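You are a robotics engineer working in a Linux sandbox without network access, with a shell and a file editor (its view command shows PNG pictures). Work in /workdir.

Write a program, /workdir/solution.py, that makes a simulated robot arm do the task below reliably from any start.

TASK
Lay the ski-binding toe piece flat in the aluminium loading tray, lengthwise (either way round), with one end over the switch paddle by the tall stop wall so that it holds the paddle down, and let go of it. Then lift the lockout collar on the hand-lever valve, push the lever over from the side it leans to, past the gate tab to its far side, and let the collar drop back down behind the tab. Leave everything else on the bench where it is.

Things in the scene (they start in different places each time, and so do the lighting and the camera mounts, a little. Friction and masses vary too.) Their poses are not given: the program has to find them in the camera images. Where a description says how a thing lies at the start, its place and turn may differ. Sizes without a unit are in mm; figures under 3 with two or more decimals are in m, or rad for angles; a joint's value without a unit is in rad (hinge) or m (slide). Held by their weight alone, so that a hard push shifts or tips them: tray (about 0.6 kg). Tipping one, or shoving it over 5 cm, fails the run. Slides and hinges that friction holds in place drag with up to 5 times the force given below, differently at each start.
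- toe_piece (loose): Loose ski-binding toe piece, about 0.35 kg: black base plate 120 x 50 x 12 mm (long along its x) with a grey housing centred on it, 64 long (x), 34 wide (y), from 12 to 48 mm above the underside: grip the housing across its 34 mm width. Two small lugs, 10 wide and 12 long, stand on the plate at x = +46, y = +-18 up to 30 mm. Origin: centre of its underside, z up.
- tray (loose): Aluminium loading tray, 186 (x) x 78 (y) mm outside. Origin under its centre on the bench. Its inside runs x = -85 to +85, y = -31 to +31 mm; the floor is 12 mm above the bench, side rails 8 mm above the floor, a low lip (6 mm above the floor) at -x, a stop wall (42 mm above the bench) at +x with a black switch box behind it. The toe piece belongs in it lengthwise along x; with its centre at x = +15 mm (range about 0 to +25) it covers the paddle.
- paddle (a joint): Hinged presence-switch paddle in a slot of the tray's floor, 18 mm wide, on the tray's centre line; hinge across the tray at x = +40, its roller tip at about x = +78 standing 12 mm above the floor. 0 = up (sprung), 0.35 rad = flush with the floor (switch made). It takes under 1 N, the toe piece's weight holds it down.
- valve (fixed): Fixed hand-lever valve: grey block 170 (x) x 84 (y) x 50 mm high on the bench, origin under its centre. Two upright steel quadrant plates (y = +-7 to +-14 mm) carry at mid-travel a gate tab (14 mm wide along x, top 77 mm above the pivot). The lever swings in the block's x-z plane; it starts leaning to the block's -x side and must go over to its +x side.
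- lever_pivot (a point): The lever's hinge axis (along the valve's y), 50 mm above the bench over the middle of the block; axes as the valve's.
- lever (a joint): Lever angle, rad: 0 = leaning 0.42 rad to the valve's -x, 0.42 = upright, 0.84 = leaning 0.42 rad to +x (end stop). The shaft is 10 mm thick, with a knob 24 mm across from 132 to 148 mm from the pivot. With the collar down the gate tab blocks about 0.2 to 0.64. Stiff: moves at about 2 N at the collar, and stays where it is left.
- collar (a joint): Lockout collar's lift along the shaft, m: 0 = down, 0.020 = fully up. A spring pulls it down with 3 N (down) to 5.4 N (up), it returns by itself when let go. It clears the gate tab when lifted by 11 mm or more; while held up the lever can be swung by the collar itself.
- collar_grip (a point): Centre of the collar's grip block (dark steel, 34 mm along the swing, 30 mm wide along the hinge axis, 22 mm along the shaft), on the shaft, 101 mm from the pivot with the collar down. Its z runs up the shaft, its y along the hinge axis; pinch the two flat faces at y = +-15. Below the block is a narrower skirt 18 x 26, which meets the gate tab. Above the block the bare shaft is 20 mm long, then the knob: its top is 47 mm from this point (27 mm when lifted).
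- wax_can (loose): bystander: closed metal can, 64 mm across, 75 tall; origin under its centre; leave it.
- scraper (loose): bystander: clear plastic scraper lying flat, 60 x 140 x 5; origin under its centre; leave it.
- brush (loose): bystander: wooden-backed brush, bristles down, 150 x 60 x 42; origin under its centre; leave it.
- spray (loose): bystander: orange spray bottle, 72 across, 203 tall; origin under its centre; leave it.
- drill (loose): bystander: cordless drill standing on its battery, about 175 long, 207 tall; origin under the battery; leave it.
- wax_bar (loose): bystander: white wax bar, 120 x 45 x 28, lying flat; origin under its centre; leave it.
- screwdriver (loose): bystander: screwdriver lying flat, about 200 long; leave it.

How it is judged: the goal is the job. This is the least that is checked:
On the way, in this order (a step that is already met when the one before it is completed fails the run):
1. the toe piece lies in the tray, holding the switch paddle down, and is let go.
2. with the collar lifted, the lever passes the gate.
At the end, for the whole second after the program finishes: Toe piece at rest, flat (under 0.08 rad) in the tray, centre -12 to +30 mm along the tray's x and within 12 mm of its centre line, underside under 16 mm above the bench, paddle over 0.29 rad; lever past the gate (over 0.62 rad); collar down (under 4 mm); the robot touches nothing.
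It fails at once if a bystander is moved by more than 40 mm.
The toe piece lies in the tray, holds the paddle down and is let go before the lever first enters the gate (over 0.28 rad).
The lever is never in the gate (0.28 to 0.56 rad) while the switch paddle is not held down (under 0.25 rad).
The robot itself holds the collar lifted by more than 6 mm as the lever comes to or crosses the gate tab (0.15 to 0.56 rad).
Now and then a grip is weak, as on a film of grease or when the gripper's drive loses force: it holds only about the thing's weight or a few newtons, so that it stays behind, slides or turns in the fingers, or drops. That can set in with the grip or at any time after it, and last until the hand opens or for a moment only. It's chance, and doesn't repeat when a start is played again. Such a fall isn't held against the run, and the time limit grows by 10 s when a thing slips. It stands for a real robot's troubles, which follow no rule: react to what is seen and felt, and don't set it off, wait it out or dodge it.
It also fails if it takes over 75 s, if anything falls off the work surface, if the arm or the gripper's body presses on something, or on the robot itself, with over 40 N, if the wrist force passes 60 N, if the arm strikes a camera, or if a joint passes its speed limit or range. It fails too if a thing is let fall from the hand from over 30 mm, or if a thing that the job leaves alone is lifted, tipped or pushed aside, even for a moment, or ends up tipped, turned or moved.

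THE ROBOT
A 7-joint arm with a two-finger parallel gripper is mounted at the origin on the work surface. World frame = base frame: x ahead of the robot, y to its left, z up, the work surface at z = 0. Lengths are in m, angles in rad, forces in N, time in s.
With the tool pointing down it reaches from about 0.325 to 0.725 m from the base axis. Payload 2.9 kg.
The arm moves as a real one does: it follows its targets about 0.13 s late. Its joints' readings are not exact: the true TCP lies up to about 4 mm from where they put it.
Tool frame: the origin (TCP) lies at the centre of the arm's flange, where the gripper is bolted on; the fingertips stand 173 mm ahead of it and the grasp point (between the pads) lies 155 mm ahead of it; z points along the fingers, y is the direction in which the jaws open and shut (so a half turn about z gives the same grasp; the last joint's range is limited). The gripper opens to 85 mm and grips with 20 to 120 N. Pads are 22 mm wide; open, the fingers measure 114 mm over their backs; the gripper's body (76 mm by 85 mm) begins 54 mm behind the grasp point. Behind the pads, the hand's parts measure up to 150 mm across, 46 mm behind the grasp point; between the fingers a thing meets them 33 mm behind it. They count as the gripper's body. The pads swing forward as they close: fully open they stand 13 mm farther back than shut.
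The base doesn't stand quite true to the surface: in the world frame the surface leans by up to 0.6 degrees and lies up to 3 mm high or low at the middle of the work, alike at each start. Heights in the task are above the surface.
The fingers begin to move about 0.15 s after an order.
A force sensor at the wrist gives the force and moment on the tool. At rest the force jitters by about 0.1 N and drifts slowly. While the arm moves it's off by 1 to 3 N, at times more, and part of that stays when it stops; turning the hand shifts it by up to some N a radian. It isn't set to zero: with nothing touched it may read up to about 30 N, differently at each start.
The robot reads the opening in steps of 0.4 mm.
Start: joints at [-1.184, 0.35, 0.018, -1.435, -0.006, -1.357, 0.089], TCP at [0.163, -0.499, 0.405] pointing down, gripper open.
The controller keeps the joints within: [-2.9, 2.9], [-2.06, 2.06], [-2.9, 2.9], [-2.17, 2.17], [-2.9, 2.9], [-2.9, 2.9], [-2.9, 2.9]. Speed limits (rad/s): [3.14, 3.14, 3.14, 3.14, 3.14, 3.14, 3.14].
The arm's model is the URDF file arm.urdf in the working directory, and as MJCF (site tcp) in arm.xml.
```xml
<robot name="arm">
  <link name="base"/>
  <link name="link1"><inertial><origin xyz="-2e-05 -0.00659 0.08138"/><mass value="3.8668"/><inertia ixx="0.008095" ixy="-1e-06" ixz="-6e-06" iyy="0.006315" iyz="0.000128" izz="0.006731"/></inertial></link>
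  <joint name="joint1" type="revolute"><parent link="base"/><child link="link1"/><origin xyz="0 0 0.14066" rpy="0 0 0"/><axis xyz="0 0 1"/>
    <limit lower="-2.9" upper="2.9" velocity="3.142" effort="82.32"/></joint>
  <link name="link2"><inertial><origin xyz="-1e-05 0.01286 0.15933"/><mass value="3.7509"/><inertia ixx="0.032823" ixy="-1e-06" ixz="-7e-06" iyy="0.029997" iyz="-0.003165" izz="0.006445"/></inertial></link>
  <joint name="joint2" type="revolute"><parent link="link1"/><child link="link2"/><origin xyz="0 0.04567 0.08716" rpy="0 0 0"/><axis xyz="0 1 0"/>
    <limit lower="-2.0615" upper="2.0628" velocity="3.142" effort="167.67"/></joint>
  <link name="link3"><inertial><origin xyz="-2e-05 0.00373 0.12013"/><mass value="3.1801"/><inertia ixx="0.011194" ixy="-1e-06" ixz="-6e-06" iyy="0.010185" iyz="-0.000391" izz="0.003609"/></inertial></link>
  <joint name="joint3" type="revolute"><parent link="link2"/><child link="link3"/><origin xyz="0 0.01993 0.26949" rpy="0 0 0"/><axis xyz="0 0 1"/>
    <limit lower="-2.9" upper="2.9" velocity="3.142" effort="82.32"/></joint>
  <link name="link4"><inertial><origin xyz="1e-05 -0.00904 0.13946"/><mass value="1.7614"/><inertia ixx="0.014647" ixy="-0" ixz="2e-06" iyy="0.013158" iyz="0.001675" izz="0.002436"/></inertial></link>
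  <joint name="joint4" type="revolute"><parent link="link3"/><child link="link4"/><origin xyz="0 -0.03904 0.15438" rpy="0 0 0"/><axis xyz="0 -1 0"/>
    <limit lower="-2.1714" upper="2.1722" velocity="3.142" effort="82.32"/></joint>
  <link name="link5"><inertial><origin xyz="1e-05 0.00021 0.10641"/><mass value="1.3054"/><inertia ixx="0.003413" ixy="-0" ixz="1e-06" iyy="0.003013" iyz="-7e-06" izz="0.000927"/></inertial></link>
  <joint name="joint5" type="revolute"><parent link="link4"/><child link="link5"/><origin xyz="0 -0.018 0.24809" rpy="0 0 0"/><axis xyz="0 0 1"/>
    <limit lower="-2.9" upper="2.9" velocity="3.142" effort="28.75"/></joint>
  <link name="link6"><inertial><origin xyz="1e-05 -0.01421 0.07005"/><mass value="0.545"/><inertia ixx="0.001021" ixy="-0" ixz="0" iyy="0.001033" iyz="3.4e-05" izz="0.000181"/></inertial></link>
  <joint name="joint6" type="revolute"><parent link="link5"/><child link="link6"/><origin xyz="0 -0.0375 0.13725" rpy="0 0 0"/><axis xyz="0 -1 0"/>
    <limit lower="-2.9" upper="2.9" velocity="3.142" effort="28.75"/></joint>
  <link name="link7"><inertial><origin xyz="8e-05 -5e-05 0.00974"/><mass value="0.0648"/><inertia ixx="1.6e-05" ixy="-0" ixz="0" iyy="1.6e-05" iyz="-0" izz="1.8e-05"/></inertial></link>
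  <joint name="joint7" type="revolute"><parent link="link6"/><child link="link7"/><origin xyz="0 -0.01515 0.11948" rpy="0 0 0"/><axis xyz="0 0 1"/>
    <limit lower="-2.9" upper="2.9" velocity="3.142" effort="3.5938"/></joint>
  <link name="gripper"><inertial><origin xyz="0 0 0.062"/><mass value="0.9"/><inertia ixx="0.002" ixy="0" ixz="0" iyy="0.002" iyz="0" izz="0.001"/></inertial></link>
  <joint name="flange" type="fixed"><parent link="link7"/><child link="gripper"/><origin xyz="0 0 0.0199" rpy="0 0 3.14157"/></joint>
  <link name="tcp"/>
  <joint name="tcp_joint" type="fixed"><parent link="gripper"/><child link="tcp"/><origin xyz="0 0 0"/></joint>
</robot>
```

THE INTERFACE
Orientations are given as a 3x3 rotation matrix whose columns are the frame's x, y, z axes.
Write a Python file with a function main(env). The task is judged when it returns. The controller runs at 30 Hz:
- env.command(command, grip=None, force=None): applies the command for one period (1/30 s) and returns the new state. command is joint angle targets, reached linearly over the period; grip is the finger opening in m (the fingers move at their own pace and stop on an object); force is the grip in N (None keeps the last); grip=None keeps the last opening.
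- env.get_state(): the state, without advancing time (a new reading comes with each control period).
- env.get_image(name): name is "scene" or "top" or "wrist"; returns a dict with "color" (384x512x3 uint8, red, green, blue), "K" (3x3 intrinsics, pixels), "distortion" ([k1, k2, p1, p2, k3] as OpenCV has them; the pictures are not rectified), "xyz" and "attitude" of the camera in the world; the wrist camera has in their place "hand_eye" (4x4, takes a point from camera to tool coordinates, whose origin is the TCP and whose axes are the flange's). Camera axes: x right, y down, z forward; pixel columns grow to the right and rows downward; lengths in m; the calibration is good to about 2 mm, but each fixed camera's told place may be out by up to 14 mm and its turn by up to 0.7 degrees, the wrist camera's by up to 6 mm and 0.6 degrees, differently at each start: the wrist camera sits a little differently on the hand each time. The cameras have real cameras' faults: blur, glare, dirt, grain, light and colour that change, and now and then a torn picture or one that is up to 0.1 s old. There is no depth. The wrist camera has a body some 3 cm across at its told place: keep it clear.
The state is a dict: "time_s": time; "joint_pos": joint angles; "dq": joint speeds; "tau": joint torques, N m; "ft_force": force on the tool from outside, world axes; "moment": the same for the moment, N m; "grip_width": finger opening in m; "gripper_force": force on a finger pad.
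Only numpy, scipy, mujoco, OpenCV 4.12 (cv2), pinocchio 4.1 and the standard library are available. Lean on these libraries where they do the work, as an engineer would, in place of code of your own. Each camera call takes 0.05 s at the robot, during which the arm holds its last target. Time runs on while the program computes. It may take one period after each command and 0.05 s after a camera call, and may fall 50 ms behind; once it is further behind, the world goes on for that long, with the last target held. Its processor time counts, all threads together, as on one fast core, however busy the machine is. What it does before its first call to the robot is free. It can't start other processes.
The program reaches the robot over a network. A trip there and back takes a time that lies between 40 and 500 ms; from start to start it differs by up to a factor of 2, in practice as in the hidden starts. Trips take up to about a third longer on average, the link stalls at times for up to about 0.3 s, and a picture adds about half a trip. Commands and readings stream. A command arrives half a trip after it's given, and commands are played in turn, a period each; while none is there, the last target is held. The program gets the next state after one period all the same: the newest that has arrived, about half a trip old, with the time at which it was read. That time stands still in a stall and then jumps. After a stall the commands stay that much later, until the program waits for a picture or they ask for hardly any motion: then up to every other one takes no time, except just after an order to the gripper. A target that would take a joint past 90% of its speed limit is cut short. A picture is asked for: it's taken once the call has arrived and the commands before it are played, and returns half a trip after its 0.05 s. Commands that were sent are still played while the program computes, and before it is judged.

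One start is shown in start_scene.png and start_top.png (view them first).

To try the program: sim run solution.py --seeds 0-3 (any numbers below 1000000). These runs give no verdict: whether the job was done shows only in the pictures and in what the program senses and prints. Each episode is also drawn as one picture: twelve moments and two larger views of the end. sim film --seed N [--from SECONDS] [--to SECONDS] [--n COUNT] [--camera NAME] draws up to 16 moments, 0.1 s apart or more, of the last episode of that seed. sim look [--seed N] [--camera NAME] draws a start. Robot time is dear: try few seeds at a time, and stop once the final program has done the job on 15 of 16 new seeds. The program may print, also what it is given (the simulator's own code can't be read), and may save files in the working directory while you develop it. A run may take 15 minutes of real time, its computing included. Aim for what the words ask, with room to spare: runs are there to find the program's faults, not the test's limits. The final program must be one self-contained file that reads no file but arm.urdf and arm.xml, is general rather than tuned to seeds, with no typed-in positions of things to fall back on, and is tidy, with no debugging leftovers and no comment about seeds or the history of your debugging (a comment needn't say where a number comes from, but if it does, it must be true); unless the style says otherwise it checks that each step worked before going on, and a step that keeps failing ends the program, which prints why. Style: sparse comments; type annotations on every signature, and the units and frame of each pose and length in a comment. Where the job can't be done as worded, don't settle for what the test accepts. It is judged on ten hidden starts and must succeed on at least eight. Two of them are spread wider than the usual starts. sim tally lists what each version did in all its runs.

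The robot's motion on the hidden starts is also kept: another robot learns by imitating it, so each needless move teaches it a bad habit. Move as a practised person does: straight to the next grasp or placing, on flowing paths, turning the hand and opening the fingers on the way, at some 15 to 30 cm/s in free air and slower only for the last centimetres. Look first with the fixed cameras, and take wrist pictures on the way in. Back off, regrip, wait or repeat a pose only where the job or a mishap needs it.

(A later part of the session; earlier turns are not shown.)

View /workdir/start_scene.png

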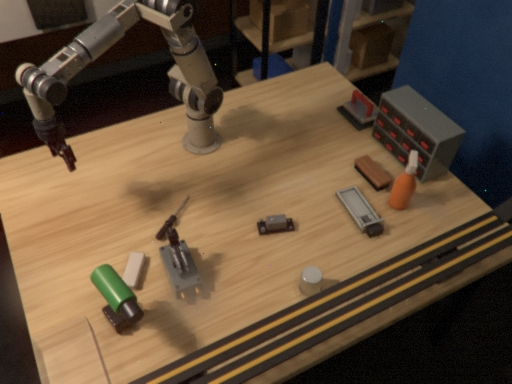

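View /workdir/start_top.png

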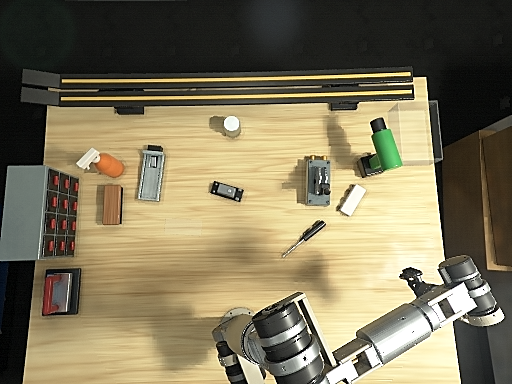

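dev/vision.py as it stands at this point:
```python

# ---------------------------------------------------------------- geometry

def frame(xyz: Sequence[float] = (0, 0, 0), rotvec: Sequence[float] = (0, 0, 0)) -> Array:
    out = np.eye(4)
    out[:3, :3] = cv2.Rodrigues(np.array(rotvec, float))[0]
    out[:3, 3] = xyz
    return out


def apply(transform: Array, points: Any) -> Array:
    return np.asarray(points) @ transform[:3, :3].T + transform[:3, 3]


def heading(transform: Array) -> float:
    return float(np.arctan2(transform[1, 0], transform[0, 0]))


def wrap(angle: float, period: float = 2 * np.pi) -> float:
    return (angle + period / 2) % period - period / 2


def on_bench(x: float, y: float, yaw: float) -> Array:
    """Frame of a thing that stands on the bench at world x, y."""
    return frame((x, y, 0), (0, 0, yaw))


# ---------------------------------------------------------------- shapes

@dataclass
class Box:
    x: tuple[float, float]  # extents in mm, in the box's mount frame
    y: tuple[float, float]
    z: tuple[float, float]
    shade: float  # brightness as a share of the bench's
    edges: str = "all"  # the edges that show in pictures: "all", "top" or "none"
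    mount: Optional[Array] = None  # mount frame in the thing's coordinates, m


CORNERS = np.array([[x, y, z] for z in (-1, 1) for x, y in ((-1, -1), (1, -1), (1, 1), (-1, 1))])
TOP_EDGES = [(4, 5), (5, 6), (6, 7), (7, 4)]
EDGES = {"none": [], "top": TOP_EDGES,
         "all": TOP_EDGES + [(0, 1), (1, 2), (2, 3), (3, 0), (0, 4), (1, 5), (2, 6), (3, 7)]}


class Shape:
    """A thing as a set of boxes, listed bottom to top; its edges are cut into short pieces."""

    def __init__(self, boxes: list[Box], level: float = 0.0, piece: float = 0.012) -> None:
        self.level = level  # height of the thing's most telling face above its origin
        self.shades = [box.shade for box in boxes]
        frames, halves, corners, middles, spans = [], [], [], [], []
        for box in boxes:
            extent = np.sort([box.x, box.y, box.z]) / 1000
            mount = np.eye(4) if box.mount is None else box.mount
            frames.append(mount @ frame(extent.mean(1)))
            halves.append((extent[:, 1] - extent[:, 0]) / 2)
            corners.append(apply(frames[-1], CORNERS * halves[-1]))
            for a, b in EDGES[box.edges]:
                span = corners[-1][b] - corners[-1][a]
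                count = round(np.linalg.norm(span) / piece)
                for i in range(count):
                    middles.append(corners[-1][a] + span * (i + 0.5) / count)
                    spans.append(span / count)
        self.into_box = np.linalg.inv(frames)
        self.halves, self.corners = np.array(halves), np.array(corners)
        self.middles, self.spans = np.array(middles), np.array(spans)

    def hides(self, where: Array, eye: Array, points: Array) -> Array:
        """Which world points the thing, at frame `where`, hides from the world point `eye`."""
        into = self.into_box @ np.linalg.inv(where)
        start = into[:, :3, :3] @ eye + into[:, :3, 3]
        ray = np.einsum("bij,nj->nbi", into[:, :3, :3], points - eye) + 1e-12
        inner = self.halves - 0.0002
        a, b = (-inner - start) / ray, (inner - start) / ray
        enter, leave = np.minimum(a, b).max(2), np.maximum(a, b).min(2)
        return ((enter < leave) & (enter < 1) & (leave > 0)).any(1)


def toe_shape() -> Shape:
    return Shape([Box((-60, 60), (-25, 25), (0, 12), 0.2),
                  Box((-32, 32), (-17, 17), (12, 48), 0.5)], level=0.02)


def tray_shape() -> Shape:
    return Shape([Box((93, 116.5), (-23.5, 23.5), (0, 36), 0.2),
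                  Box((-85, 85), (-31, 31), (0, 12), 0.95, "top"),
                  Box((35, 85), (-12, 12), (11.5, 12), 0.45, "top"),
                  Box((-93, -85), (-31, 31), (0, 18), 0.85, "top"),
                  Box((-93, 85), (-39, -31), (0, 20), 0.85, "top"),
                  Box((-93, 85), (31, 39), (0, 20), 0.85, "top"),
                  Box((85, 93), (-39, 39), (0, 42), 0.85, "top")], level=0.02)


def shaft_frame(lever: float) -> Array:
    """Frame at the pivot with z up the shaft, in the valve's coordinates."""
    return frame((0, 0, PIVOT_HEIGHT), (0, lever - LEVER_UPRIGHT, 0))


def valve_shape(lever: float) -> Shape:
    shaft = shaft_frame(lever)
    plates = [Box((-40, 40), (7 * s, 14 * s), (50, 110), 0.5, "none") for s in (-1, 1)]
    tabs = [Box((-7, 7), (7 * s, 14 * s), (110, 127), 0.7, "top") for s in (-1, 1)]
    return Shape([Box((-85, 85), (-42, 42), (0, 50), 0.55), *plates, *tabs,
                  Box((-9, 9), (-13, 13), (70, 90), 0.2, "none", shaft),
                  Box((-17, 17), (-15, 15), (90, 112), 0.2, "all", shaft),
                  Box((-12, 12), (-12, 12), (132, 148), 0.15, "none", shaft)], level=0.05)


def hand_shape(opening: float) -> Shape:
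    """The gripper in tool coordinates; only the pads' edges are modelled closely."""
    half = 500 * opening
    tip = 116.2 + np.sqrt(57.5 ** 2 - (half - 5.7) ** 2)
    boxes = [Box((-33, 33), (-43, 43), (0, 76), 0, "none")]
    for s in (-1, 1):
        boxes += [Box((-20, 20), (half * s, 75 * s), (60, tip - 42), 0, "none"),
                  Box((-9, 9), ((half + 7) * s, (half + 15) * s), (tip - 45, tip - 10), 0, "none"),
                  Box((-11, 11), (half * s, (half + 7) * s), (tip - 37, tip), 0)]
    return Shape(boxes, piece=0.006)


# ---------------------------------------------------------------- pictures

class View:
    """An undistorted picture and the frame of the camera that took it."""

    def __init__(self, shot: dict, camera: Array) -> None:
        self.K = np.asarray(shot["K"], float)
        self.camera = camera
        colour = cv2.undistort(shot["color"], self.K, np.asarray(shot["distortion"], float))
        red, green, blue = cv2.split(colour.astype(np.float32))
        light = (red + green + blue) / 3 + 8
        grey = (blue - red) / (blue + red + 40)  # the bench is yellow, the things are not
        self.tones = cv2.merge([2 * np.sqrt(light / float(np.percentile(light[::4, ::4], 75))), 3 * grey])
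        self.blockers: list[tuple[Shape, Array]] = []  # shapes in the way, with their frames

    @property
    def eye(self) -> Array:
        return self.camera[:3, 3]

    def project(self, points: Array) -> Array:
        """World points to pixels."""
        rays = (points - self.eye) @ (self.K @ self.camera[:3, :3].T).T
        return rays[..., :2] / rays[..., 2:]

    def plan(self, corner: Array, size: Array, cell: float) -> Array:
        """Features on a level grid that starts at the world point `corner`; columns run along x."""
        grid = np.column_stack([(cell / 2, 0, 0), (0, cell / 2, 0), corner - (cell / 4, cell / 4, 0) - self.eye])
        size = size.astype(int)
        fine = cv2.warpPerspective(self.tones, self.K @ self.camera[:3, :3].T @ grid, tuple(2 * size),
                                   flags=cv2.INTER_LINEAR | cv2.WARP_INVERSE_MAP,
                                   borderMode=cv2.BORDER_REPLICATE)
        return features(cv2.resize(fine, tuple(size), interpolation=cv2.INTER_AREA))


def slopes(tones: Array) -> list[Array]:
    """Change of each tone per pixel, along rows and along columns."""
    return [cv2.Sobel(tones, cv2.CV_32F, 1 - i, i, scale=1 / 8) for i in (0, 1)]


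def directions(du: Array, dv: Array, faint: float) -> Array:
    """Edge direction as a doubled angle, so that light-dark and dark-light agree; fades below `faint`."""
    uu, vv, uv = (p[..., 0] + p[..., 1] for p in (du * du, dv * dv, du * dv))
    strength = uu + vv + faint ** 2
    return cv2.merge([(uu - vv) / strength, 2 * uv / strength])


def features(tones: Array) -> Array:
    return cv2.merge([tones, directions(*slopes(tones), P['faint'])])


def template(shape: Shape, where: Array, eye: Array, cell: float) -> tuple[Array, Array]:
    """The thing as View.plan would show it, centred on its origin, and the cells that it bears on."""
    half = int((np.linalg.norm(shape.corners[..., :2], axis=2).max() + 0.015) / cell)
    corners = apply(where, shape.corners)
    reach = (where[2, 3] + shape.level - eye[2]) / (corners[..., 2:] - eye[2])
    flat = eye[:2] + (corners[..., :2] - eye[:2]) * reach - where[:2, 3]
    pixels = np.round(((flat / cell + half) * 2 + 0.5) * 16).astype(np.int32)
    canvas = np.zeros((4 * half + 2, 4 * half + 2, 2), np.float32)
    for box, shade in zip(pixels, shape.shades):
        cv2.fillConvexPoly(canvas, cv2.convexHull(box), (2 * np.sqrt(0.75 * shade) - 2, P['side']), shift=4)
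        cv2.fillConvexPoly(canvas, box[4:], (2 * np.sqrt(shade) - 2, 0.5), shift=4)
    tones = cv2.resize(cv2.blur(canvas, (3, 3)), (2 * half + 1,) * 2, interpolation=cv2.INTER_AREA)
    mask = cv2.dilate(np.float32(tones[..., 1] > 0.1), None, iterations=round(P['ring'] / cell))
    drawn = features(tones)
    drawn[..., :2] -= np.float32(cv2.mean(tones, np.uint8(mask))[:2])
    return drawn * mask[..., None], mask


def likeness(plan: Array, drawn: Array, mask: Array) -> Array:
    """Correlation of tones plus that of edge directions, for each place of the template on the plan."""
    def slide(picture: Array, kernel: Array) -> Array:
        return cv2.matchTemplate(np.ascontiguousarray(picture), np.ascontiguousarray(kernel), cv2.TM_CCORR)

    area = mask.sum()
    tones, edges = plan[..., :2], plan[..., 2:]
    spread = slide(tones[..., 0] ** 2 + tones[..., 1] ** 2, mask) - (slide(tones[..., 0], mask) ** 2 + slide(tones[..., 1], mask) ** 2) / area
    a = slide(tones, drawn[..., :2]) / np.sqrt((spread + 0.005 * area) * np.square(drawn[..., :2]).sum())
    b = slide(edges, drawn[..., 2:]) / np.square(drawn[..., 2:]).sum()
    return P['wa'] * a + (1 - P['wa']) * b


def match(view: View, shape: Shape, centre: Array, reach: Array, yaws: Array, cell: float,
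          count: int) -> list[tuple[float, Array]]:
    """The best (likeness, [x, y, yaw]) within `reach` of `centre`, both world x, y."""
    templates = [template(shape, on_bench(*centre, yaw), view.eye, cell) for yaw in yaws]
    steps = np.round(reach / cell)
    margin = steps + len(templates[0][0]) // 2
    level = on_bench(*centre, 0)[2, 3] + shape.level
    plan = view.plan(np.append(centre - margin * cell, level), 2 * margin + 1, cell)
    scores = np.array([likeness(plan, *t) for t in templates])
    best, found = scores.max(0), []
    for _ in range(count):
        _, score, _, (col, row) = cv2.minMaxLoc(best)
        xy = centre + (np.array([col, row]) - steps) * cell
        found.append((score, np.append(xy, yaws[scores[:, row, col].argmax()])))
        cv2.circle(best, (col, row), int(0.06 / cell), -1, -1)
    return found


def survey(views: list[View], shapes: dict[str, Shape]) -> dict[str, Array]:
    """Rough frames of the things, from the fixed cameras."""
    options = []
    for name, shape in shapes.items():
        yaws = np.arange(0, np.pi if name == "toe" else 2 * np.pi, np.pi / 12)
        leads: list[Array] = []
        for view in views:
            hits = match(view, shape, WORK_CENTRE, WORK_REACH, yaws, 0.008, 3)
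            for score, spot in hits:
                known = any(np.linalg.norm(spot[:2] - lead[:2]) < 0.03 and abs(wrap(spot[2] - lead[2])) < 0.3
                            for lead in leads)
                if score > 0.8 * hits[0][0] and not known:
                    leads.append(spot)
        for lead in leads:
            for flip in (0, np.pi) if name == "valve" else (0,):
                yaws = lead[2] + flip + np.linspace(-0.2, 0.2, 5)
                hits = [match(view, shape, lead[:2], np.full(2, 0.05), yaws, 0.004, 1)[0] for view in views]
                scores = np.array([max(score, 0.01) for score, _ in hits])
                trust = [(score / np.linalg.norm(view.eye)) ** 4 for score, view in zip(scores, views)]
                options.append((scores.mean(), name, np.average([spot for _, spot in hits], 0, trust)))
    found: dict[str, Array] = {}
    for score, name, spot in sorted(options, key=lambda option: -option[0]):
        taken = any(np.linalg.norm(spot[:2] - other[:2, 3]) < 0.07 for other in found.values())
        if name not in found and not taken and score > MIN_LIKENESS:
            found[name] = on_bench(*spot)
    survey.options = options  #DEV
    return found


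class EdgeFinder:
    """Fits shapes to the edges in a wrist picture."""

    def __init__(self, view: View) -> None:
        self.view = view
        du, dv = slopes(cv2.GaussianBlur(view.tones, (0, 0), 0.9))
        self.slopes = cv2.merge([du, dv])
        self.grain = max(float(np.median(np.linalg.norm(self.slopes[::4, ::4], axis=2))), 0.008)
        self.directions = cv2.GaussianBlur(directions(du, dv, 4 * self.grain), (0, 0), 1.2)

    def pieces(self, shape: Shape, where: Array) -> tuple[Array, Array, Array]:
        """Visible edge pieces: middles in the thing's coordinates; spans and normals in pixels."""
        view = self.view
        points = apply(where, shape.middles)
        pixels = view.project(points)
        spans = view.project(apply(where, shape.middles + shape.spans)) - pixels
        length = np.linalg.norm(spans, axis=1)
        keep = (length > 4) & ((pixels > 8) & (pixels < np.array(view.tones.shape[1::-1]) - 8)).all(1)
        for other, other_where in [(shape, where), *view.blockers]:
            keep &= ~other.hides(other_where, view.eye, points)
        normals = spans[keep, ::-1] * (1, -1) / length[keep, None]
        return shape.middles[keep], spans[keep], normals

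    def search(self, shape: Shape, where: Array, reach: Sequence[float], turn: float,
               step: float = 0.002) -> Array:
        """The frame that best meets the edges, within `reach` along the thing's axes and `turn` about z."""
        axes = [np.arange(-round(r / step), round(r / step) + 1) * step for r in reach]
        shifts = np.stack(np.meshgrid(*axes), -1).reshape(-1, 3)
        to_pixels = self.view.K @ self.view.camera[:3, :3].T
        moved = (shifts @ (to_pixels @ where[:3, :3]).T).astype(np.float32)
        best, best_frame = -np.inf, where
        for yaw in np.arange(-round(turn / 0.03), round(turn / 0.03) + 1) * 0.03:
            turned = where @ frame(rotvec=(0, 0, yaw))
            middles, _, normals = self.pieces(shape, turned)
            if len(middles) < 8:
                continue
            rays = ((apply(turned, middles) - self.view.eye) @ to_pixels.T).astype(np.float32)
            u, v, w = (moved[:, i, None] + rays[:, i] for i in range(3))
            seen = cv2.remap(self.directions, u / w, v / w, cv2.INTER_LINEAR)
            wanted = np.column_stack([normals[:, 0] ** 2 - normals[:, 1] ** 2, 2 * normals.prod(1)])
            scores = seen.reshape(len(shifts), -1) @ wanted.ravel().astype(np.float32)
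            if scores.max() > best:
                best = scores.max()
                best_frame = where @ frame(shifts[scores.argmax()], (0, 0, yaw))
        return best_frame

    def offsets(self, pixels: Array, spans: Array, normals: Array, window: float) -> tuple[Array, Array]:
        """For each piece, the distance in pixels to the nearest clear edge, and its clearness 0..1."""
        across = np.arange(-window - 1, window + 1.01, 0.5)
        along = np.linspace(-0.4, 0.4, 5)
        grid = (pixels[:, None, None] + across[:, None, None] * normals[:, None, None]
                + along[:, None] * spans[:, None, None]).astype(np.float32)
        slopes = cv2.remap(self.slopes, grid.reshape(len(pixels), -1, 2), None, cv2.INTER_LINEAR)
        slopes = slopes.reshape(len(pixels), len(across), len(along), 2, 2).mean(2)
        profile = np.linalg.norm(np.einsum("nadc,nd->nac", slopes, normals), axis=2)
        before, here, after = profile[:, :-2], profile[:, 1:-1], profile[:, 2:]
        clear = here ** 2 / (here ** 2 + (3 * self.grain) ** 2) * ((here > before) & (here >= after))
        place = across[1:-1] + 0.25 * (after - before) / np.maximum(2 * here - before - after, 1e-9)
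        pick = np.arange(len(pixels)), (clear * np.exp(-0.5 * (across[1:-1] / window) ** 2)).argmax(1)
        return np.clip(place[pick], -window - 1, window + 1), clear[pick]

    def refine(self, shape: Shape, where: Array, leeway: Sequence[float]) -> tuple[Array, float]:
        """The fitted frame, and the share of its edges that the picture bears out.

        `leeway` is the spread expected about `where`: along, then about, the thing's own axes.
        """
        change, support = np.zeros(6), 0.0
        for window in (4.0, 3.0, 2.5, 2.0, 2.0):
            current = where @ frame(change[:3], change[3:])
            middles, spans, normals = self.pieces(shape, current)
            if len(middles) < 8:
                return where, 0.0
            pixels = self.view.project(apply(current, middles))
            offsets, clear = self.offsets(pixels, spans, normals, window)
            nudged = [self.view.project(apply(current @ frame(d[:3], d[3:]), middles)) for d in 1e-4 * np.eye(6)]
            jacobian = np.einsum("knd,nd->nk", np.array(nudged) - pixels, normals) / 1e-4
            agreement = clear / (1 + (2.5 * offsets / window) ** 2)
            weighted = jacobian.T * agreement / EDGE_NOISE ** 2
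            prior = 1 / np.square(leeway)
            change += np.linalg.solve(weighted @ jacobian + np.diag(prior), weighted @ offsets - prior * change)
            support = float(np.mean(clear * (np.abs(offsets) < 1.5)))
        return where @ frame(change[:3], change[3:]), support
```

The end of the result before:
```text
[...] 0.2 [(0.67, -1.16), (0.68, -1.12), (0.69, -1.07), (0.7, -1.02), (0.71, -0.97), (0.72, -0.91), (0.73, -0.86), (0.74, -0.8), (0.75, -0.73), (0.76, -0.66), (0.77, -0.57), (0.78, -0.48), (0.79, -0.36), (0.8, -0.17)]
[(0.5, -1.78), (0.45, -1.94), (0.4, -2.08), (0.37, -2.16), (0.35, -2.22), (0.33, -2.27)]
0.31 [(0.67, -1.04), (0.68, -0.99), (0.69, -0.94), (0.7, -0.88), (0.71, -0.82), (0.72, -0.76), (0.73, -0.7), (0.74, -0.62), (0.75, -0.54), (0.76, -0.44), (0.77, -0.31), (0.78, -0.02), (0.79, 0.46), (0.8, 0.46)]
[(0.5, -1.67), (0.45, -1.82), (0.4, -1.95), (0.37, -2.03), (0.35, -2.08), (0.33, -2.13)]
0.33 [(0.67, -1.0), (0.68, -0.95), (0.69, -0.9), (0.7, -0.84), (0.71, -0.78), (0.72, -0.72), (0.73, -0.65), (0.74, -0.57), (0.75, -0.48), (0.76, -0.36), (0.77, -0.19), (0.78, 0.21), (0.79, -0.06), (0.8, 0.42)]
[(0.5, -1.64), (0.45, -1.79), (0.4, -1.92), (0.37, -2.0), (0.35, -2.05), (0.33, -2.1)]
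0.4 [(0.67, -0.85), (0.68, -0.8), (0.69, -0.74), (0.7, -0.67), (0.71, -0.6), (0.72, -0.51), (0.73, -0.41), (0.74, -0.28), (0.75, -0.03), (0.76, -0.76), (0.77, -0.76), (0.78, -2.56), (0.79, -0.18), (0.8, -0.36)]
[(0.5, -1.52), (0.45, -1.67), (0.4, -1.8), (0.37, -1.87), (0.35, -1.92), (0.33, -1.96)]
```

```bash
cd /workdir; python - <<'E'
s=open('dev/vision.py').read()
s=s.replace("P['faint']","0.06").replace("P['side']","0.25").replace("P['ring']","0.008").replace("P['wa'] * a + (1 - P['wa']) * b","0.4 * a + 0.6 * b")
s=s.replace('''               step: float = 0.002) -> Array:
        """The frame that best meets the edges, within `reach` along the thing's axes and `turn` about z."""''','''               step: float = 0.002) -> tuple[float, Array]:
        """The (score, frame) that best meets the edges, within `reach` along the thing's axes and `turn` about z."""''').replace("return best_frame","return float(best), best_frame")
a=s.index('def valve_shape');b=s.index('def hand_shape')
s=s[:a]+'''def lever_boxes(mount: Array) -> list[Box]:
    return [Box((-9, 9), (-13, 13), (74, 90), 0.2, "none", mount),
            Box((-17, 17), (-15, 15), (90, 112), 0.2, "all", mount),
            Box((-12, 12), (-12, 12), (132, 148), 0.15, "none", mount)]


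def valve_shape(lever: Optional[float]) -> Shape:
    """The valve with its lever at this angle, or without the lever."""
    boxes = [Box((-85, 85), (-42, 42), (0, 50), 0.55)]
    boxes += [Box((-40, 40), (7 * s, 14 * s), (50, 110), 0.5, "none") for s in (-1, 1)]
    boxes += [Box((-7, 7), (7 * s, 14 * s), (110, 127), 0.7, "top") for s in (-1, 1)]
    return Shape(boxes + ([] if lever is None else lever_boxes(shaft_frame(lever))), level=0.05)


'''+s[b:]
open('dev/vision.py','w').write(s)
E
cat > dev/const.py <<'E'
PERIOD = 1 / 30
TIP = 0.173  # TCP to shut fingertips

WORK_CENTRE = np.array([0.54, 0.0])  # world x, y: the part of the bench that is searched
WORK_REACH = np.array([0.24, 0.48])
MIN_LIKENESS = 0.3
MIN_SUPPORT = 0.35
EDGE_NOISE = 1.5  # pixels

FAST, SLOW = 0.28, 0.04  # m/s
TURN_RATE = 1.5  # rad/s
TRANSIT_HEIGHT = 0.228  # fingertips above the bench: over everything that stands on it
CARRY_HEIGHT = 0.115  # fingertips above the bench: the held toe piece passes over the low things
LOOK_RADIUS = 0.70  # farthest from the base axis that the raised hand goes

TOE_WIDTH, TOE_OPENING, TOE_FORCE = 0.034, 0.060, 50.0
TOE_GRIP_HEIGHT = 0.021  # fingertips above the toe piece's underside
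TOE_SEAT = (0.013, 0.0, 0.012)  # the toe piece's origin in the tray's coordinates

PIVOT_HEIGHT = 0.050
LEVER_UPRIGHT, LEVER_PAST, LEVER_GOAL = 0.42, 0.68, 0.80
COLLAR_WIDTH, COLLAR_OPENING, COLLAR_FORCE = 0.030, 0.052, 20.0
COLLAR_LIFT = 0.017
PINCH = np.array([0.004, 0.0, 0.105])  # middle of the pads' hold in the shaft frame, collar down
PINCH_DEPTH = 0.010  # fingertips beyond that point; keeps the knob clear of the hand

ATTEMPTS = 3


class StepFailed(Exception):
    pass

E
cat > dev/task.py <<'E'


# ---------------------------------------------------------------- motion

def tool_frame(pose: Array) -> Array:
    """The tool's frame for a hand pose."""
    return (frame(pose[:3], (0, 0, pose[3])) @ frame(rotvec=(0, -pose[4], 0))
            @ frame(rotvec=(np.pi, 0, 0)) @ frame((0, 0, -TIP)))


def hand_pose(tool: Array, yaw_near: float) -> Array:
    """The hand pose for a tool frame, less any roll, with its yaw unwrapped about `yaw_near`."""
    yaw = yaw_near + wrap(heading(tool) - yaw_near)
    return np.array([*apply(tool, (0, 0, TIP)), yaw, np.arcsin(tool[2, 0])])


def shifted(pose: Array, along: float = 0.0, up: float = 0.0) -> Array:
    """A hand pose moved along its heading and upward."""
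    return pose + (along * np.cos(pose[3]), along * np.sin(pose[3]), up, 0, 0)


def look_pose(xy: Array, height: float, yaw: float) -> Array:
    """An upright hand pose over world x, y, drawn in toward the base if that is out of reach."""
    return np.array([*xy * min(1.0, LOOK_RADIUS / np.linalg.norm(xy)), height, yaw, 0.0])


def wrist_yaws(where: Array) -> list[float]:
    """Hand yaws along the thing's x axis that the last joint can reach, its +x direction first."""
    bearing = np.arctan2(where[1, 3], where[0, 3])
    turns = [wrap(heading(where) + flip - bearing) for flip in (0, np.pi)]
    return [bearing + turn for turn in turns if abs(turn) < 2.5]


def bend(a: Array, corner: Array, b: Array) -> list[Array]:
    """Hand poses on a curve from `a` to `b` that cuts `corner`."""
    return [(1 - t) ** 2 * a + 2 * t * (1 - t) * corner + t ** 2 * b for t in np.linspace(0, 1, 8)]


def toward(a: Array, b: Array, distance: float) -> Array:
    """The hand pose that far from `a` on the line to `b`, at most `b` itself."""
    return a + (b - a) * min(1.0, max(distance, 0.0) / (np.linalg.norm(b[:3] - a[:3]) + 1e-9))


def gap(point: Array, a: Array, b: Array) -> float:
    """Level distance from a world point to the line between two hand poses."""
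    line, offset = b[:2] - a[:2], point[:2] - a[:2]
    return float(np.linalg.norm(offset - line * np.clip(offset @ line / (line @ line + 1e-9), 0, 1)))


class Arm:
    def __init__(self, env: Any) -> None:
        self.env = env
        self.model = mujoco.MjModel.from_xml_path("arm.xml")
        self.data = mujoco.MjData(self.model)
        self.state = env.get_state()
        self.joints = np.array(self.state["joint_pos"], float)  # last target
        self.pose = hand_pose(self.tool(), 0.0)  # last target

    def forward(self, joints: Array) -> Array:
        self.data.qpos[:] = joints
        mujoco.mj_kinematics(self.model, self.data)
        tool = np.eye(4)
        tool[:3, :3], tool[:3, 3] = self.data.site("tcp").xmat.reshape(3, 3), self.data.site("tcp").xpos
        return tool

    def solve(self, pose: Array, joints: Array, rounds: int = 6) -> Optional[Array]:
        """Joint angles for a hand pose, with the third joint left alone; None if out of reach."""
        goal, jacobian = tool_frame(pose), np.zeros((6, 7))
        low, high = self.model.jnt_range.T + [[0.02], [-0.02]]
        high[3] = -0.25  # elbow stays bent
        for _ in range(rounds):
            tool = self.forward(joints)
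            turn = Rotation.from_matrix(goal[:3, :3] @ tool[:3, :3].T).as_rotvec()
            error = np.append(goal[:3, 3] - tool[:3, 3], turn)
            if np.abs(error).max() < 5e-5:
                return joints
            mujoco.mj_comPos(self.model, self.data)
            mujoco.mj_jacSite(self.model, self.data, jacobian[:3], jacobian[3:], self.model.site("tcp").id)
            jacobian[:, 2] = 0
            step = jacobian.T @ np.linalg.solve(jacobian @ jacobian.T + 1e-5 * np.eye(6), error)
            joints = np.clip(joints + step * min(1.0, 0.4 / np.abs(step).max()), low, high)
        return None

    def reaches(self, pose: Array) -> bool:
        joints = self.solve(pose, self.joints, 30)
        return joints is not None and joints[3] < -0.45

    def tool(self) -> Array:
        """The tool's frame as the joints report it."""
        return self.forward(self.state["joint_pos"])

    @property
    def force(self) -> Array:
        return np.asarray(self.state["ft_force"], float)

    @property
    def opening(self) -> float:
        return float(self.state["grip_width"])

    def step(self, pose: Array, grip: Optional[float] = None, force: Optional[float] = None) -> None:
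        joints = self.solve(pose, self.joints)
        if joints is None:
            raise StepFailed(f"the arm cannot reach {np.round(pose, 3)}")
        self.joints, self.pose = joints, pose
        self.state = self.env.command(joints, grip=grip, force=force)

    def move(self, legs: list[tuple[Array, float]], grip: Optional[float] = None,
             stop: Optional[Callable[[], bool]] = None, blend: float = 0.45) -> bool:
        """Flow through (hand pose, speed) legs, smoothed over `blend` seconds; False if `stop` cut in."""
        poses = np.array([self.pose] + [pose for pose, _ in legs])
        change = np.diff(poses, axis=0)
        times = np.maximum(np.linalg.norm(change[:, :3], axis=1) / [speed for _, speed in legs],
                           np.abs(change[:, 3:]).max(1) / TURN_RATE)
        times = np.append(0, np.cumsum(times + 1e-6))
        window = np.hanning(round(blend / PERIOD) + 2)[1:-1]
        ticks = np.arange(2 - len(window), times[-1] / PERIOD + len(window)) * PERIOD
        path = np.column_stack([np.convolve(np.interp(ticks, times, column), window / window.sum(), "valid")
                                for column in poses.T])
        for pose in path:
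            self.step(pose, grip)
            if stop is not None and stop():
                return False
        return True

    def settle(self, stop: Optional[Callable[[], bool]] = None, speed: float = 0.025) -> bool:
        """Hold the target until the hand has all but arrived; False if `stop` cut in."""
        for _ in range(30):
            tool = self.tool()
            ahead = self.forward(self.state["joint_pos"] + 0.01 * np.asarray(self.state["dq"]))
            drift = np.linalg.norm(ahead[:3, 3] - tool[:3, 3]) / 0.01
            if drift < speed and np.linalg.norm(apply(tool, (0, 0, TIP)) - self.pose[:3]) < 0.005:
                break
            self.step(self.pose)
            if stop is not None and stop():
                return False
        return True

    def yield_to_contact(self) -> None:
        """Take the target back to where the hand is, so that it stops pushing."""
        here = np.append(apply(self.tool(), (0, 0, TIP)), self.pose[3:])
        for pose in np.linspace(self.pose, here, 4)[1:]:
            self.step(pose)

    def pushed(self, limit: float) -> Callable[[], bool]:
        """A test for a wrist force that has changed by more than `limit` from now."""
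        base = self.force
        return lambda: bool(np.linalg.norm(self.force - base) > limit)

    def holds(self, width: float) -> bool:
        return abs(self.opening - width) < 0.004

    def close(self, width: float, force: float) -> bool:
        """Shut the fingers; True if they stop on something of this width."""
        first, widths = self.opening, []
        for _ in range(50):
            self.step(self.pose, 0.0, force)
            widths.append(self.opening)
            at_rest = len(widths) > 3 and np.ptp(widths[-3:]) < 0.0006 and self.opening < first - 0.003
            if self.opening < width - 0.008 or at_rest and (self.holds(width) or self.state["gripper_force"] > 5):
                break
        return self.holds(width)

    def release(self, opening: float) -> None:
        for _ in range(45):
            self.step(self.pose, opening)
            if self.opening > opening - 0.012:
                return
        raise StepFailed("the fingers do not open")


# ---------------------------------------------------------------- the job

class Job:
    def __init__(self, env: Any) -> None:
        self.env = env
        self.shapes = {"toe": toe_shape(), "tray": tray_shape(), "valve": valve_shape(0.0)}
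        self.block = valve_shape(None)
        self.collar = Shape(lever_boxes(np.eye(4)), piece=0.006)
        self.arm = Arm(env)
        self.frames: dict[str, Array] = {}  # best known frame of each thing
        self.pad_offsets: list[Array] = []  # tool coordinates: where the told camera sees the pads, less where they are

    def run(self) -> None:
        self.find_things()
        self.load_tray()
        self.throw_lever()

    # ------------------------------------------------------------ looking

    def fixed_views(self) -> list[View]:
        views = []
        for name in ("top", "scene"):
            shot = self.env.get_image(name)
            camera = frame(shot["xyz"])
            camera[:3, :3] = shot["attitude"]
            views.append(View(shot, camera))
        return views

    def find_things(self) -> None:
        self.wrist_look(calibrate=True)
        for _ in range(ATTEMPTS):
            self.frames = survey(self.fixed_views(), self.shapes)
            if len(self.frames) == len(self.shapes):
                return
        raise StepFailed(f"the fixed cameras do not show: {sorted(self.shapes.keys() - self.frames.keys())}")

    def wrist_look(self, calibrate: bool = False) -> EdgeFinder:
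        """A wrist picture; the camera's told place is corrected by where it sees the finger pads."""
        shot = self.env.get_image("wrist")
        self.arm.state = self.env.get_state()
        told, hand = np.asarray(shot["hand_eye"], float), hand_shape(self.arm.opening)
        finder = EdgeFinder(View(shot, told))
        if calibrate:
            _, pads = finder.search(hand, np.eye(4), (0.008, 0.008, 0.008), 0.0, 0.001)
            pads, support = finder.refine(hand, pads, (0.004, 0.004, 0.004, 1e-4, 1e-4, 1e-4))
            log("pads", pads, support)  #DEV
            if support > MIN_SUPPORT:
                self.pad_offsets.append(pads[:3, 3])
        offset = np.median(self.pad_offsets, axis=0) if self.pad_offsets else np.zeros(3)
        tool = self.arm.tool()
        finder.view.camera = tool @ frame(-offset) @ told
        finder.view.blockers = [(hand, tool)]
        return finder

    def locate(self, finder: EdgeFinder, shape: Shape, rough: Array, reach: float) -> tuple[Array, float]:
        """Frame and edge support of a thing that stands on the bench within `reach` of `rough`."""
        _, where = finder.search(shape, on_bench(*rough[:2, 3], heading(rough)), (reach, reach, 0), 0.15)
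        return finder.refine(shape, where, (0.005, 0.005, 0.003, 0.006, 0.006, 0.03))

    # ------------------------------------------------------------ toe piece

    def knob(self) -> Array:
        """World position of the lever's knob before the swing."""
        return apply(self.frames["valve"] @ shaft_frame(0.0), (0, 0, 0.14))

    def toe_yaw(self) -> float:
        """The hand yaw for the toe piece that needs least turning and keeps the camera off the lever."""
        toe, tray_yaw = self.frames["toe"], wrist_yaws(self.frames["tray"])[0]

        def cost(yaw: float) -> float:
            camera = toe[:2, 3] + 0.08 * np.array([np.cos(yaw), np.sin(yaw)])
            crowding = max(0.0, 0.09 - np.linalg.norm(camera - self.knob()[:2]))
            return 0.5 * abs(yaw - self.arm.pose[3]) + abs(yaw - tray_yaw) + 200 * crowding

        return min(wrist_yaws(toe), key=cost)

    def load_tray(self) -> None:
        self.approach_toe()
        for _ in range(ATTEMPTS + 1):
            if self.pick_toe() and self.place_toe():
                return
            self.find_toe_again()
            if self.seated(self.frames["toe"], self.frames["tray"]):
                return
        raise StepFailed("the toe piece could not be laid in the tray")

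    def approach_toe(self) -> None:
        arm, rough = self.arm, self.frames["toe"]
        over = look_pose(rough[:2, 3], TRANSIT_HEIGHT, self.toe_yaw())
        dive = toward(over, arm.pose, 0.18)
        if gap(self.knob(), dive, over) > 0.13:
            low = shifted(over, up=-0.09)
            route = bend(dive, toward(over, arm.pose, 0.05), low)
        else:
            route = [over]
        arm.move([(pose, FAST) for pose in route], TOE_OPENING)
        arm.settle()
        for _ in range(ATTEMPTS):
            toe, support = self.locate(self.wrist_look(calibrate=True), self.shapes["toe"], rough, 0.045)
            log("toe", toe, support, rough)  #DEV
            if support > MIN_SUPPORT:
                for name in ("tray", "valve"):  # the fixed cameras err much the same for all three
                    self.frames[name][:2, 3] += toe[:2, 3] - rough[:2, 3]
                self.frames["toe"] = toe
                return
        self.find_toe_again()

    def find_toe_again(self) -> None:
        """Look down from above for a toe piece that is not where it should be; it may lie tilted."""
        arm, shape = self.arm, self.shapes["toe"]
        spot = self.frames["toe"][:2, 3]
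        arm.release(TOE_OPENING)
        for _ in range(ATTEMPTS):
            over = look_pose(spot, TRANSIT_HEIGHT, arm.pose[3])
            if gap(self.knob(), arm.pose, over) > 0.13:
                over[2] -= 0.06
            arm.move([(shifted(arm.pose, up=over[2] - arm.pose[2]), FAST), (over, FAST)])
            arm.settle()
            finder = self.wrist_look()
            fits = []
            for _, lead in match(finder.view, shape, spot, np.full(2, 0.12), np.arange(0, np.pi, 0.1), 0.003, 2):
                for rise in (0.0, 0.012, 0.022):
                    _, where = finder.search(shape, on_bench(*lead) @ frame((0, 0, rise)), (0.014, 0.014, 0), 0.09)
                    where, _ = finder.refine(shape, where, (0.005, 0.005, 0.005, 0.15, 0.1, 0.05))
                    fits.append(finder.refine(shape, where, (0.003, 0.003, 0.003, 0.05, 0.05, 0.03)))
            toe, support = max(fits, key=lambda fit: fit[1])
            log("toe again", toe, support)  #DEV
            if support > MIN_SUPPORT + 0.1:
                self.frames["toe"] = toe
                return
            spot = survey(self.fixed_views(), {"toe": shape}).get("toe", self.frames["toe"])[:2, 3]
        raise StepFailed("the toe piece is lost or has fallen over")

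    def pick_toe(self) -> bool:
        arm, toe = self.arm, self.frames["toe"]
        grasp = np.array([*apply(toe, (0, 0, TOE_GRIP_HEIGHT)), self.toe_yaw(), 0.0])
        above = shifted(grasp, up=min(0.09, arm.pose[2] - grasp[2]))
        if gap(self.knob(), arm.pose, grasp) < 0.13:
            above[2] = max(above[2], arm.pose[2] - 0.03)
        blocked = arm.pushed(15)
        legs = [(above, FAST), (shifted(grasp, up=0.035), FAST), (shifted(grasp, up=0.008), 0.12), (grasp, 0.06)]
        if not (arm.move(legs, stop=blocked) and arm.settle(blocked, 0.05)):
            arm.yield_to_contact()
            return False
        return arm.close(TOE_WIDTH, TOE_FORCE)

    def place_toe(self) -> bool:
        """Carry the held toe piece to the tray, lay it in and let go; False if it ends up elsewhere."""
        arm = self.arm
        held = frame((0, 0, TIP + TOE_GRIP_HEIGHT), (np.pi, 0, 0))  # toe piece in tool coordinates

        def dropped() -> bool:
            if arm.opening < TOE_WIDTH - 0.006:
                self.frames["toe"] = arm.tool() @ held
                return True
            return False

        yaw = wrist_yaws(self.frames["tray"])[0]
        over = shifted(look_pose(apply(self.frames["tray"], TOE_SEAT)[:2], CARRY_HEIGHT, yaw), along=-0.025)
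        if gap(self.knob(), arm.pose, over) < min(0.11, gap(self.knob(), arm.pose, arm.pose) - 0.01):
            over[2] = TRANSIT_HEIGHT + TOE_GRIP_HEIGHT
        top = shifted(arm.pose, up=over[2] - arm.pose[2])
        route = bend(toward(top, arm.pose, 0.045), top, toward(top, over, 0.05)) + [over]
        if not arm.move([(shifted(arm.pose, up=0.01), 0.1)] + [(pose, FAST) for pose in route], stop=dropped):
            self.brake()
            return False
        if not arm.settle(dropped):
            return False
        held = self.sight_tray(held)
        if dropped():
            return False
        tray = self.frames["tray"]
        flip = 0.0 if abs(wrap(heading(tray) - yaw)) < np.pi / 2 else np.pi
        seat = on_bench(*apply(tray, TOE_SEAT)[:2], heading(tray) + flip)
        seat[2, 3] = tray[2, 3] + TOE_SEAT[2]
        down = hand_pose(seat @ np.linalg.inv(held), yaw)
        log("down", tool_frame(down) @ held, 0)  #DEV
        if not self.lower_toe(down, dropped):
            return False
        log("touch", arm.tool() @ held, 0)  #DEV
        self.frames["toe"] = arm.tool() @ held
        arm.release(TOE_OPENING - 0.008)
        return self.toe_is_seated()

    def brake(self) -> None:
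        """Coast to rest after a move was cut short."""
        arm = self.arm
        for share in np.linspace(1, 0, 8)[1:]:
            arm.step(arm.pose + share * arm.stride)

    def sight_tray(self, held: Array) -> Array:
        """Update the tray's frame, and return the held toe piece's frame in tool coordinates."""
        toe = self.shapes["toe"]
        for _ in range(ATTEMPTS):
            finder, tool = self.wrist_look(), self.arm.tool()
            guesses = [finder.search(toe, tool @ held @ frame(rotvec=(0, pitch, 0)), (0.012, 0, 0.014), 0.0)
                       for pitch in np.linspace(-0.3, 0.3, 7)]
            seen, support = finder.refine(toe, max(guesses, key=lambda guess: guess[0])[1],
                                          (0.004, 0.001, 0.003, 0.003, 0.04, 0.003))
            log("held", np.linalg.inv(tool @ held) @ seen, support)  #DEV
            seen = seen if support > MIN_SUPPORT else tool @ held
            finder.view.blockers.append((toe, seen))
            tray, support = self.locate(finder, self.shapes["tray"], self.frames["tray"], 0.024)
            log("tray", tray, support, self.frames["tray"])  #DEV
            if support > MIN_SUPPORT:
                self.frames["tray"] = tray
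                return np.linalg.inv(tool) @ seen
        raise StepFailed("the wrist camera cannot make out the tray")

    def lower_toe(self, down: Array, dropped: Callable[[], bool]) -> bool:
        """Lower the toe piece until it is felt to land; False if it fell on the way."""
        arm = self.arm
        base = [arm.force[2]] * 5

        def landed() -> bool:
            if apply(arm.tool(), (0, 0, TIP))[2] > down[2] + 0.012 and arm.force[2] < np.mean(base) + 6:
                base.append(arm.force[2])
            return dropped() or arm.force[2] > np.mean(base[-5:]) + 4

        legs = [(shifted(down, up=0.045), 0.2), (shifted(down, up=0.012), 0.15), (shifted(down, up=-0.003), 0.03)]
        if not (arm.move(legs, stop=landed) and arm.settle(landed, 0.005)):
            arm.yield_to_contact()
        return not dropped()

    @staticmethod
    def seated(toe: Array, tray: Array) -> bool:
        inside = np.linalg.inv(tray) @ toe
        x, y, z = inside[:3, 3]
        return -0.003 < x < 0.028 and abs(y) < 0.008 and z < 0.018 and inside[2, 2] > np.cos(0.07)

    def toe_is_seated(self) -> bool:
        shape = self.shapes["toe"]
        for _ in range(ATTEMPTS):
            finder = self.wrist_look()
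            _, toe = finder.search(shape, self.frames["toe"], (0.008, 0.008, 0.006), 0.06)
            toe, support = finder.refine(shape, toe, (0.004, 0.004, 0.004, 0.05, 0.05, 0.03))
            log("seat", np.linalg.inv(self.frames["tray"]) @ toe, support)  #DEV
            if support > MIN_SUPPORT:
                self.frames["toe"] = toe
                return self.seated(toe, self.frames["tray"])
        return False

    # ------------------------------------------------------------ valve

    def pinch_pose(self, lever: float, lift: float, lean: float) -> Array:
        """The hand pose that holds the collar at this lever angle and lift."""
        valve = self.frames["valve"]
        pinch = apply(valve @ shaft_frame(lever), PINCH + (0, 0, lift))
        pose = np.array([*pinch, wrist_yaws(valve)[0], lean])
        return shifted(pose, PINCH_DEPTH * np.sin(lean), -PINCH_DEPTH * np.cos(lean))

    def throw_lever(self) -> None:
        self.approach_valve()
        lever, lift = self.sight_valve(0.0, 0.2)
        for _ in range(ATTEMPTS + 1):
            self.swing(lever, lift)
            lever, lift = self.sight_lever(self.wrist_look(), -0.04, 0.88)
            if lever > LEVER_PAST and lift < 0.006:
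                return
        raise StepFailed("the lever could not be brought past the gate")

    def approach_valve(self) -> None:
        arm, valve = self.arm, self.frames["valve"]
        over = look_pose(apply(valve, (-0.035, 0, 0))[:2], TRANSIT_HEIGHT, wrist_yaws(valve)[0])
        top = look_pose(arm.pose[:2], TRANSIT_HEIGHT, arm.pose[3])
        level = toward(top, over, min(0.2, np.linalg.norm(over[:2] - top[:2]) - 0.12))
        route = bend(toward(arm.pose, top, 0.05), top, level) + [over]
        arm.move([(shifted(arm.pose, up=0.01), 0.1)] + [(pose, FAST) for pose in route], COLLAR_OPENING)
        arm.settle()

    def sight_valve(self, low: float, high: float) -> tuple[float, float]:
        """Update the valve's frame, and return the lever's angle and the collar's lift."""
        rough = self.frames["valve"]
        for _ in range(ATTEMPTS):
            finder = self.wrist_look(calibrate=True)
            fits = [self.locate(finder, self.shapes["valve"], rough @ frame(rotvec=(0, 0, flip)), 0.03)
                    for flip in (0, np.pi)]
            valve, support = max(fits, key=lambda fit: fit[1])
            log("valve", valve, [f[1] for f in fits], rough)  #DEV
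            if support > MIN_SUPPORT:
                self.frames["valve"] = valve
                return self.sight_lever(finder, low - 0.04, high)[0], 0.0
        raise StepFailed("the wrist camera cannot make out the valve")

    def sight_lever(self, finder: EdgeFinder, low: float, high: float) -> tuple[float, float]:
        """The lever's angle, between `low` and `high`, and the collar's lift."""
        valve = self.frames["valve"]
        finder.view.blockers.append((self.block, valve))
        fits = []
        for lever in np.arange(low, high, 0.015):
            shaft = valve @ shaft_frame(lever)
            score, collar = finder.search(self.collar, shaft @ frame((0, 0, 0.01)), (0, 0.001, 0.011), 0.0, 0.001)
            fits.append((score, lever, (np.linalg.inv(shaft) @ collar)[2, 3]))
        print("lever", np.round(sorted(fits)[::-1][:4], 3).tolist())  #DEV
        return max(fits)[1:]

    def swing(self, lever: float, lift: float) -> None:
        """Pinch the collar, lift it, swing the lever over, let go and rise clear."""
        arm = self.arm
        leans = [lean for lean in np.arange(0, 0.45, 0.05)
                 if arm.reaches(self.pinch_pose(LEVER_GOAL, COLLAR_LIFT + 0.02, lean))]
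        if not leans:
            raise StepFailed("the valve is out of reach")
        lean = leans[0]
        grasp = self.pinch_pose(lever, lift, lean)
        blocked = arm.pushed(15)
        legs = [(shifted(grasp, up=0.06), 0.2), (shifted(grasp, up=0.012), 0.15), (grasp, 0.06)]
        if (arm.move(legs, COLLAR_OPENING, blocked) and arm.settle(blocked, 0.03)
                and arm.close(COLLAR_WIDTH, COLLAR_FORCE)):
            self.wrist_look()  #DEV
            jammed = arm.pushed(25)

            def trouble() -> bool:
                return jammed() or not arm.holds(COLLAR_WIDTH)

            arc = [(self.pinch_pose(angle, COLLAR_LIFT, lean), 0.08) for angle in np.linspace(lever, LEVER_GOAL, 16)]
            done = arm.move(arc[:1], stop=trouble, blend=0.25) and arm.settle(trouble)
            if done:
                self.sight_lever(self.wrist_look(), lever - 0.06, lever + 0.06)
            done = done and arm.move(arc[1:], stop=trouble, blend=0.3) and arm.settle(trouble)
            self.sight_lever(self.wrist_look(), 0.6, 0.88)  #DEV
            if not done:
                arm.yield_to_contact()
        else:
            arm.yield_to_contact()
        arm.release(COLLAR_OPENING)
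        arm.move([(look_pose(arm.pose[:2], TRANSIT_HEIGHT, arm.pose[3]), 0.2)])
        arm.settle()


def log(name, T, support, rough=None):  #DEV
    r = np.degrees(Rotation.from_matrix(T[:3, :3]).as_euler("xyz"))  #DEV
    extra = "" if rough is None else f" moved {np.round(1000 * (T - rough)[:3, 3], 1)} {np.degrees(wrap(heading(T) - heading(rough))):.1f}"  #DEV
    print(f"{name} {np.round(T[:3, 3] * 1000, 1)} {np.round(r, 1)} {np.round(support, 2)}{extra}")  #DEV


def main(env: Any) -> None:
    try:
        Job(env).run()
    except StepFailed as reason:
        print(f"Stopped: {reason}.")
    else:
        print("Done: the toe piece is in the tray and the lever is past the gate.")
E
python - <<'E'
s=open('/workdir/dev/task.py').read()
s=s.replace("        self.joints, self.pose = joints, pose\n","        self.joints, self.pose, self.stride = joints, pose, pose - self.pose\n")
s=s.replace("0.0)  # last target\n","0.0)  # last target\n        self.stride = np.zeros(5)  # its change over the last period\n")
a=s.index("    def brake(self)");b=s.index("    def sight_tray")
s=s[:a]+s[b:]
s=s.replace("self.brake()","arm.brake()").replace("    def yield_to_contact",'''    def brake(self) -> None:
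        """Coast to rest after a move in free air was cut short."""
        stride = self.stride
        for share in np.linspace(1, 0, 7)[1:]:
            self.step(self.pose + share * stride)

    def yield_to_contact''')
open('/workdir/dev/task.py','w').write(s)
E
cat > dev/wrap.py <<'E'


_main = main
def main(env):
    import pickle, time
    class Proxy:
        def __init__(s): s.steps=[]; s.shots=[]
        def get_state(s): return env.get_state()
        def command(s,q,grip=None,force=None):
            st=env.command(q,grip=grip,force=force); s.steps.append((np.array(q),grip,st)); return st
        def get_image(s,n):
            im=env.get_image(n); s.shots.append((n,im,env.get_state(),len(s.steps))); return im
    p=Proxy()
    global log, LOGS
    LOGS=[]; _log=log
    def log(name,T,sup,rough=None):
        print(f"{env.get_state()['time_s']:5.2f}",end=' '); _log(name,T,sup,rough); LOGS.append((name,T.copy(),sup,len(p.shots)-1,None if rough is None else rough.copy()))
    try: _main(p)
    finally:
        key=f"{abs(p.shots[0][2]['ft_force'][0]):.3f}"
        print('log',key); pickle.dump((p.steps,p.shots,LOGS),open(f'dev/runs/{key}.pkl','wb'))
E
cat > dev/build.sh <<'E'
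cd /workdir
cat dev/head.py dev/const.py dev/vision.py dev/task.py > dev/V.py
cat dev/V.py dev/wrap.py > dev/trial.py
grep -v '#DEV' dev/V.py | cat -s > /tmp/sol.py
E
mkdir -p dev/runs; sh dev/build.sh; sim run dev/trial.py --seeds 0
```

```text
seed 0: ran (22.41 s, 0.73 s of it while the program computed)
  peaks (forces smoothed over 0.04 s; joint_speed as a share of its limit): {'wrist_N': 13.61, 'joint_speed': 0.37}
  printed:
     0.11 pads [-3.5  4.1 -2.5] [ 0.  0. -0.] 0.54
     4.13 pads [-3.3  3.9 -3.8] [ 0. -0. -0.] 0.53
     4.13 toe [663.1 -84.7  -2.9] [-0.   0.  60.9] 0.89 moved [-5.7  1.9 -2.9] 0.9
     8.43 held [-0.8  0.2  0. ] [ 0.   1.5 -0. ] 0.48
     8.43 tray [463.9 202.4  -1.8] [  0.    0.  -22.2] 0.78 moved [-6.8 -5.3 -1.8] 2.1
     8.43 down [476.  197.5  10.2] [  0.    0.  -22.2] 0
     9.89 touch [476.7 196.8   9.6] [  0.   -0.  -22.3] 0
    10.42 seat [14.1 -0.5  7.4] [0.  0.1 0.6] 0.53
    13.50 pads [-3.2  3.9 -3.8] [ 0. -0.  0.] 0.69
    13.50 valve [ 499.5 -299.    -4. ] [ 0.2  0.  -5.6] [0.81 0.66] moved [ 4.6  1.  -4. ] 0.1
    lever [[16.468, 0.035, -0.001], [16.218, 0.05, -0.001], [15.883, 0.02, -0.001], [14.632, 0.065, 0.001]]
    lever [[12.144, 0.02, 0.011], [11.997, 0.035, 0.012], [11.469, 0.08, 0.018], [11.245, 0.005, 0.01]]
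    lever [[10.353, 0.705, 0.004], [9.866, 0.72, 0.01], [9.837, 0.69, -0.001], [8.691, 0.735, 0.018]]
    lever [[11.636, 0.71, 0.0], [10.573, 0.695, -0.001], [10.393, 0.725, 0.008], [8.561, 0.68, 0.0]]
    Done: the toe piece is in the tray and the lever is past the gate.
    log 9.226
seed 0 drawn, picture: /workdir/pics/film_3_0.png
1 run
```

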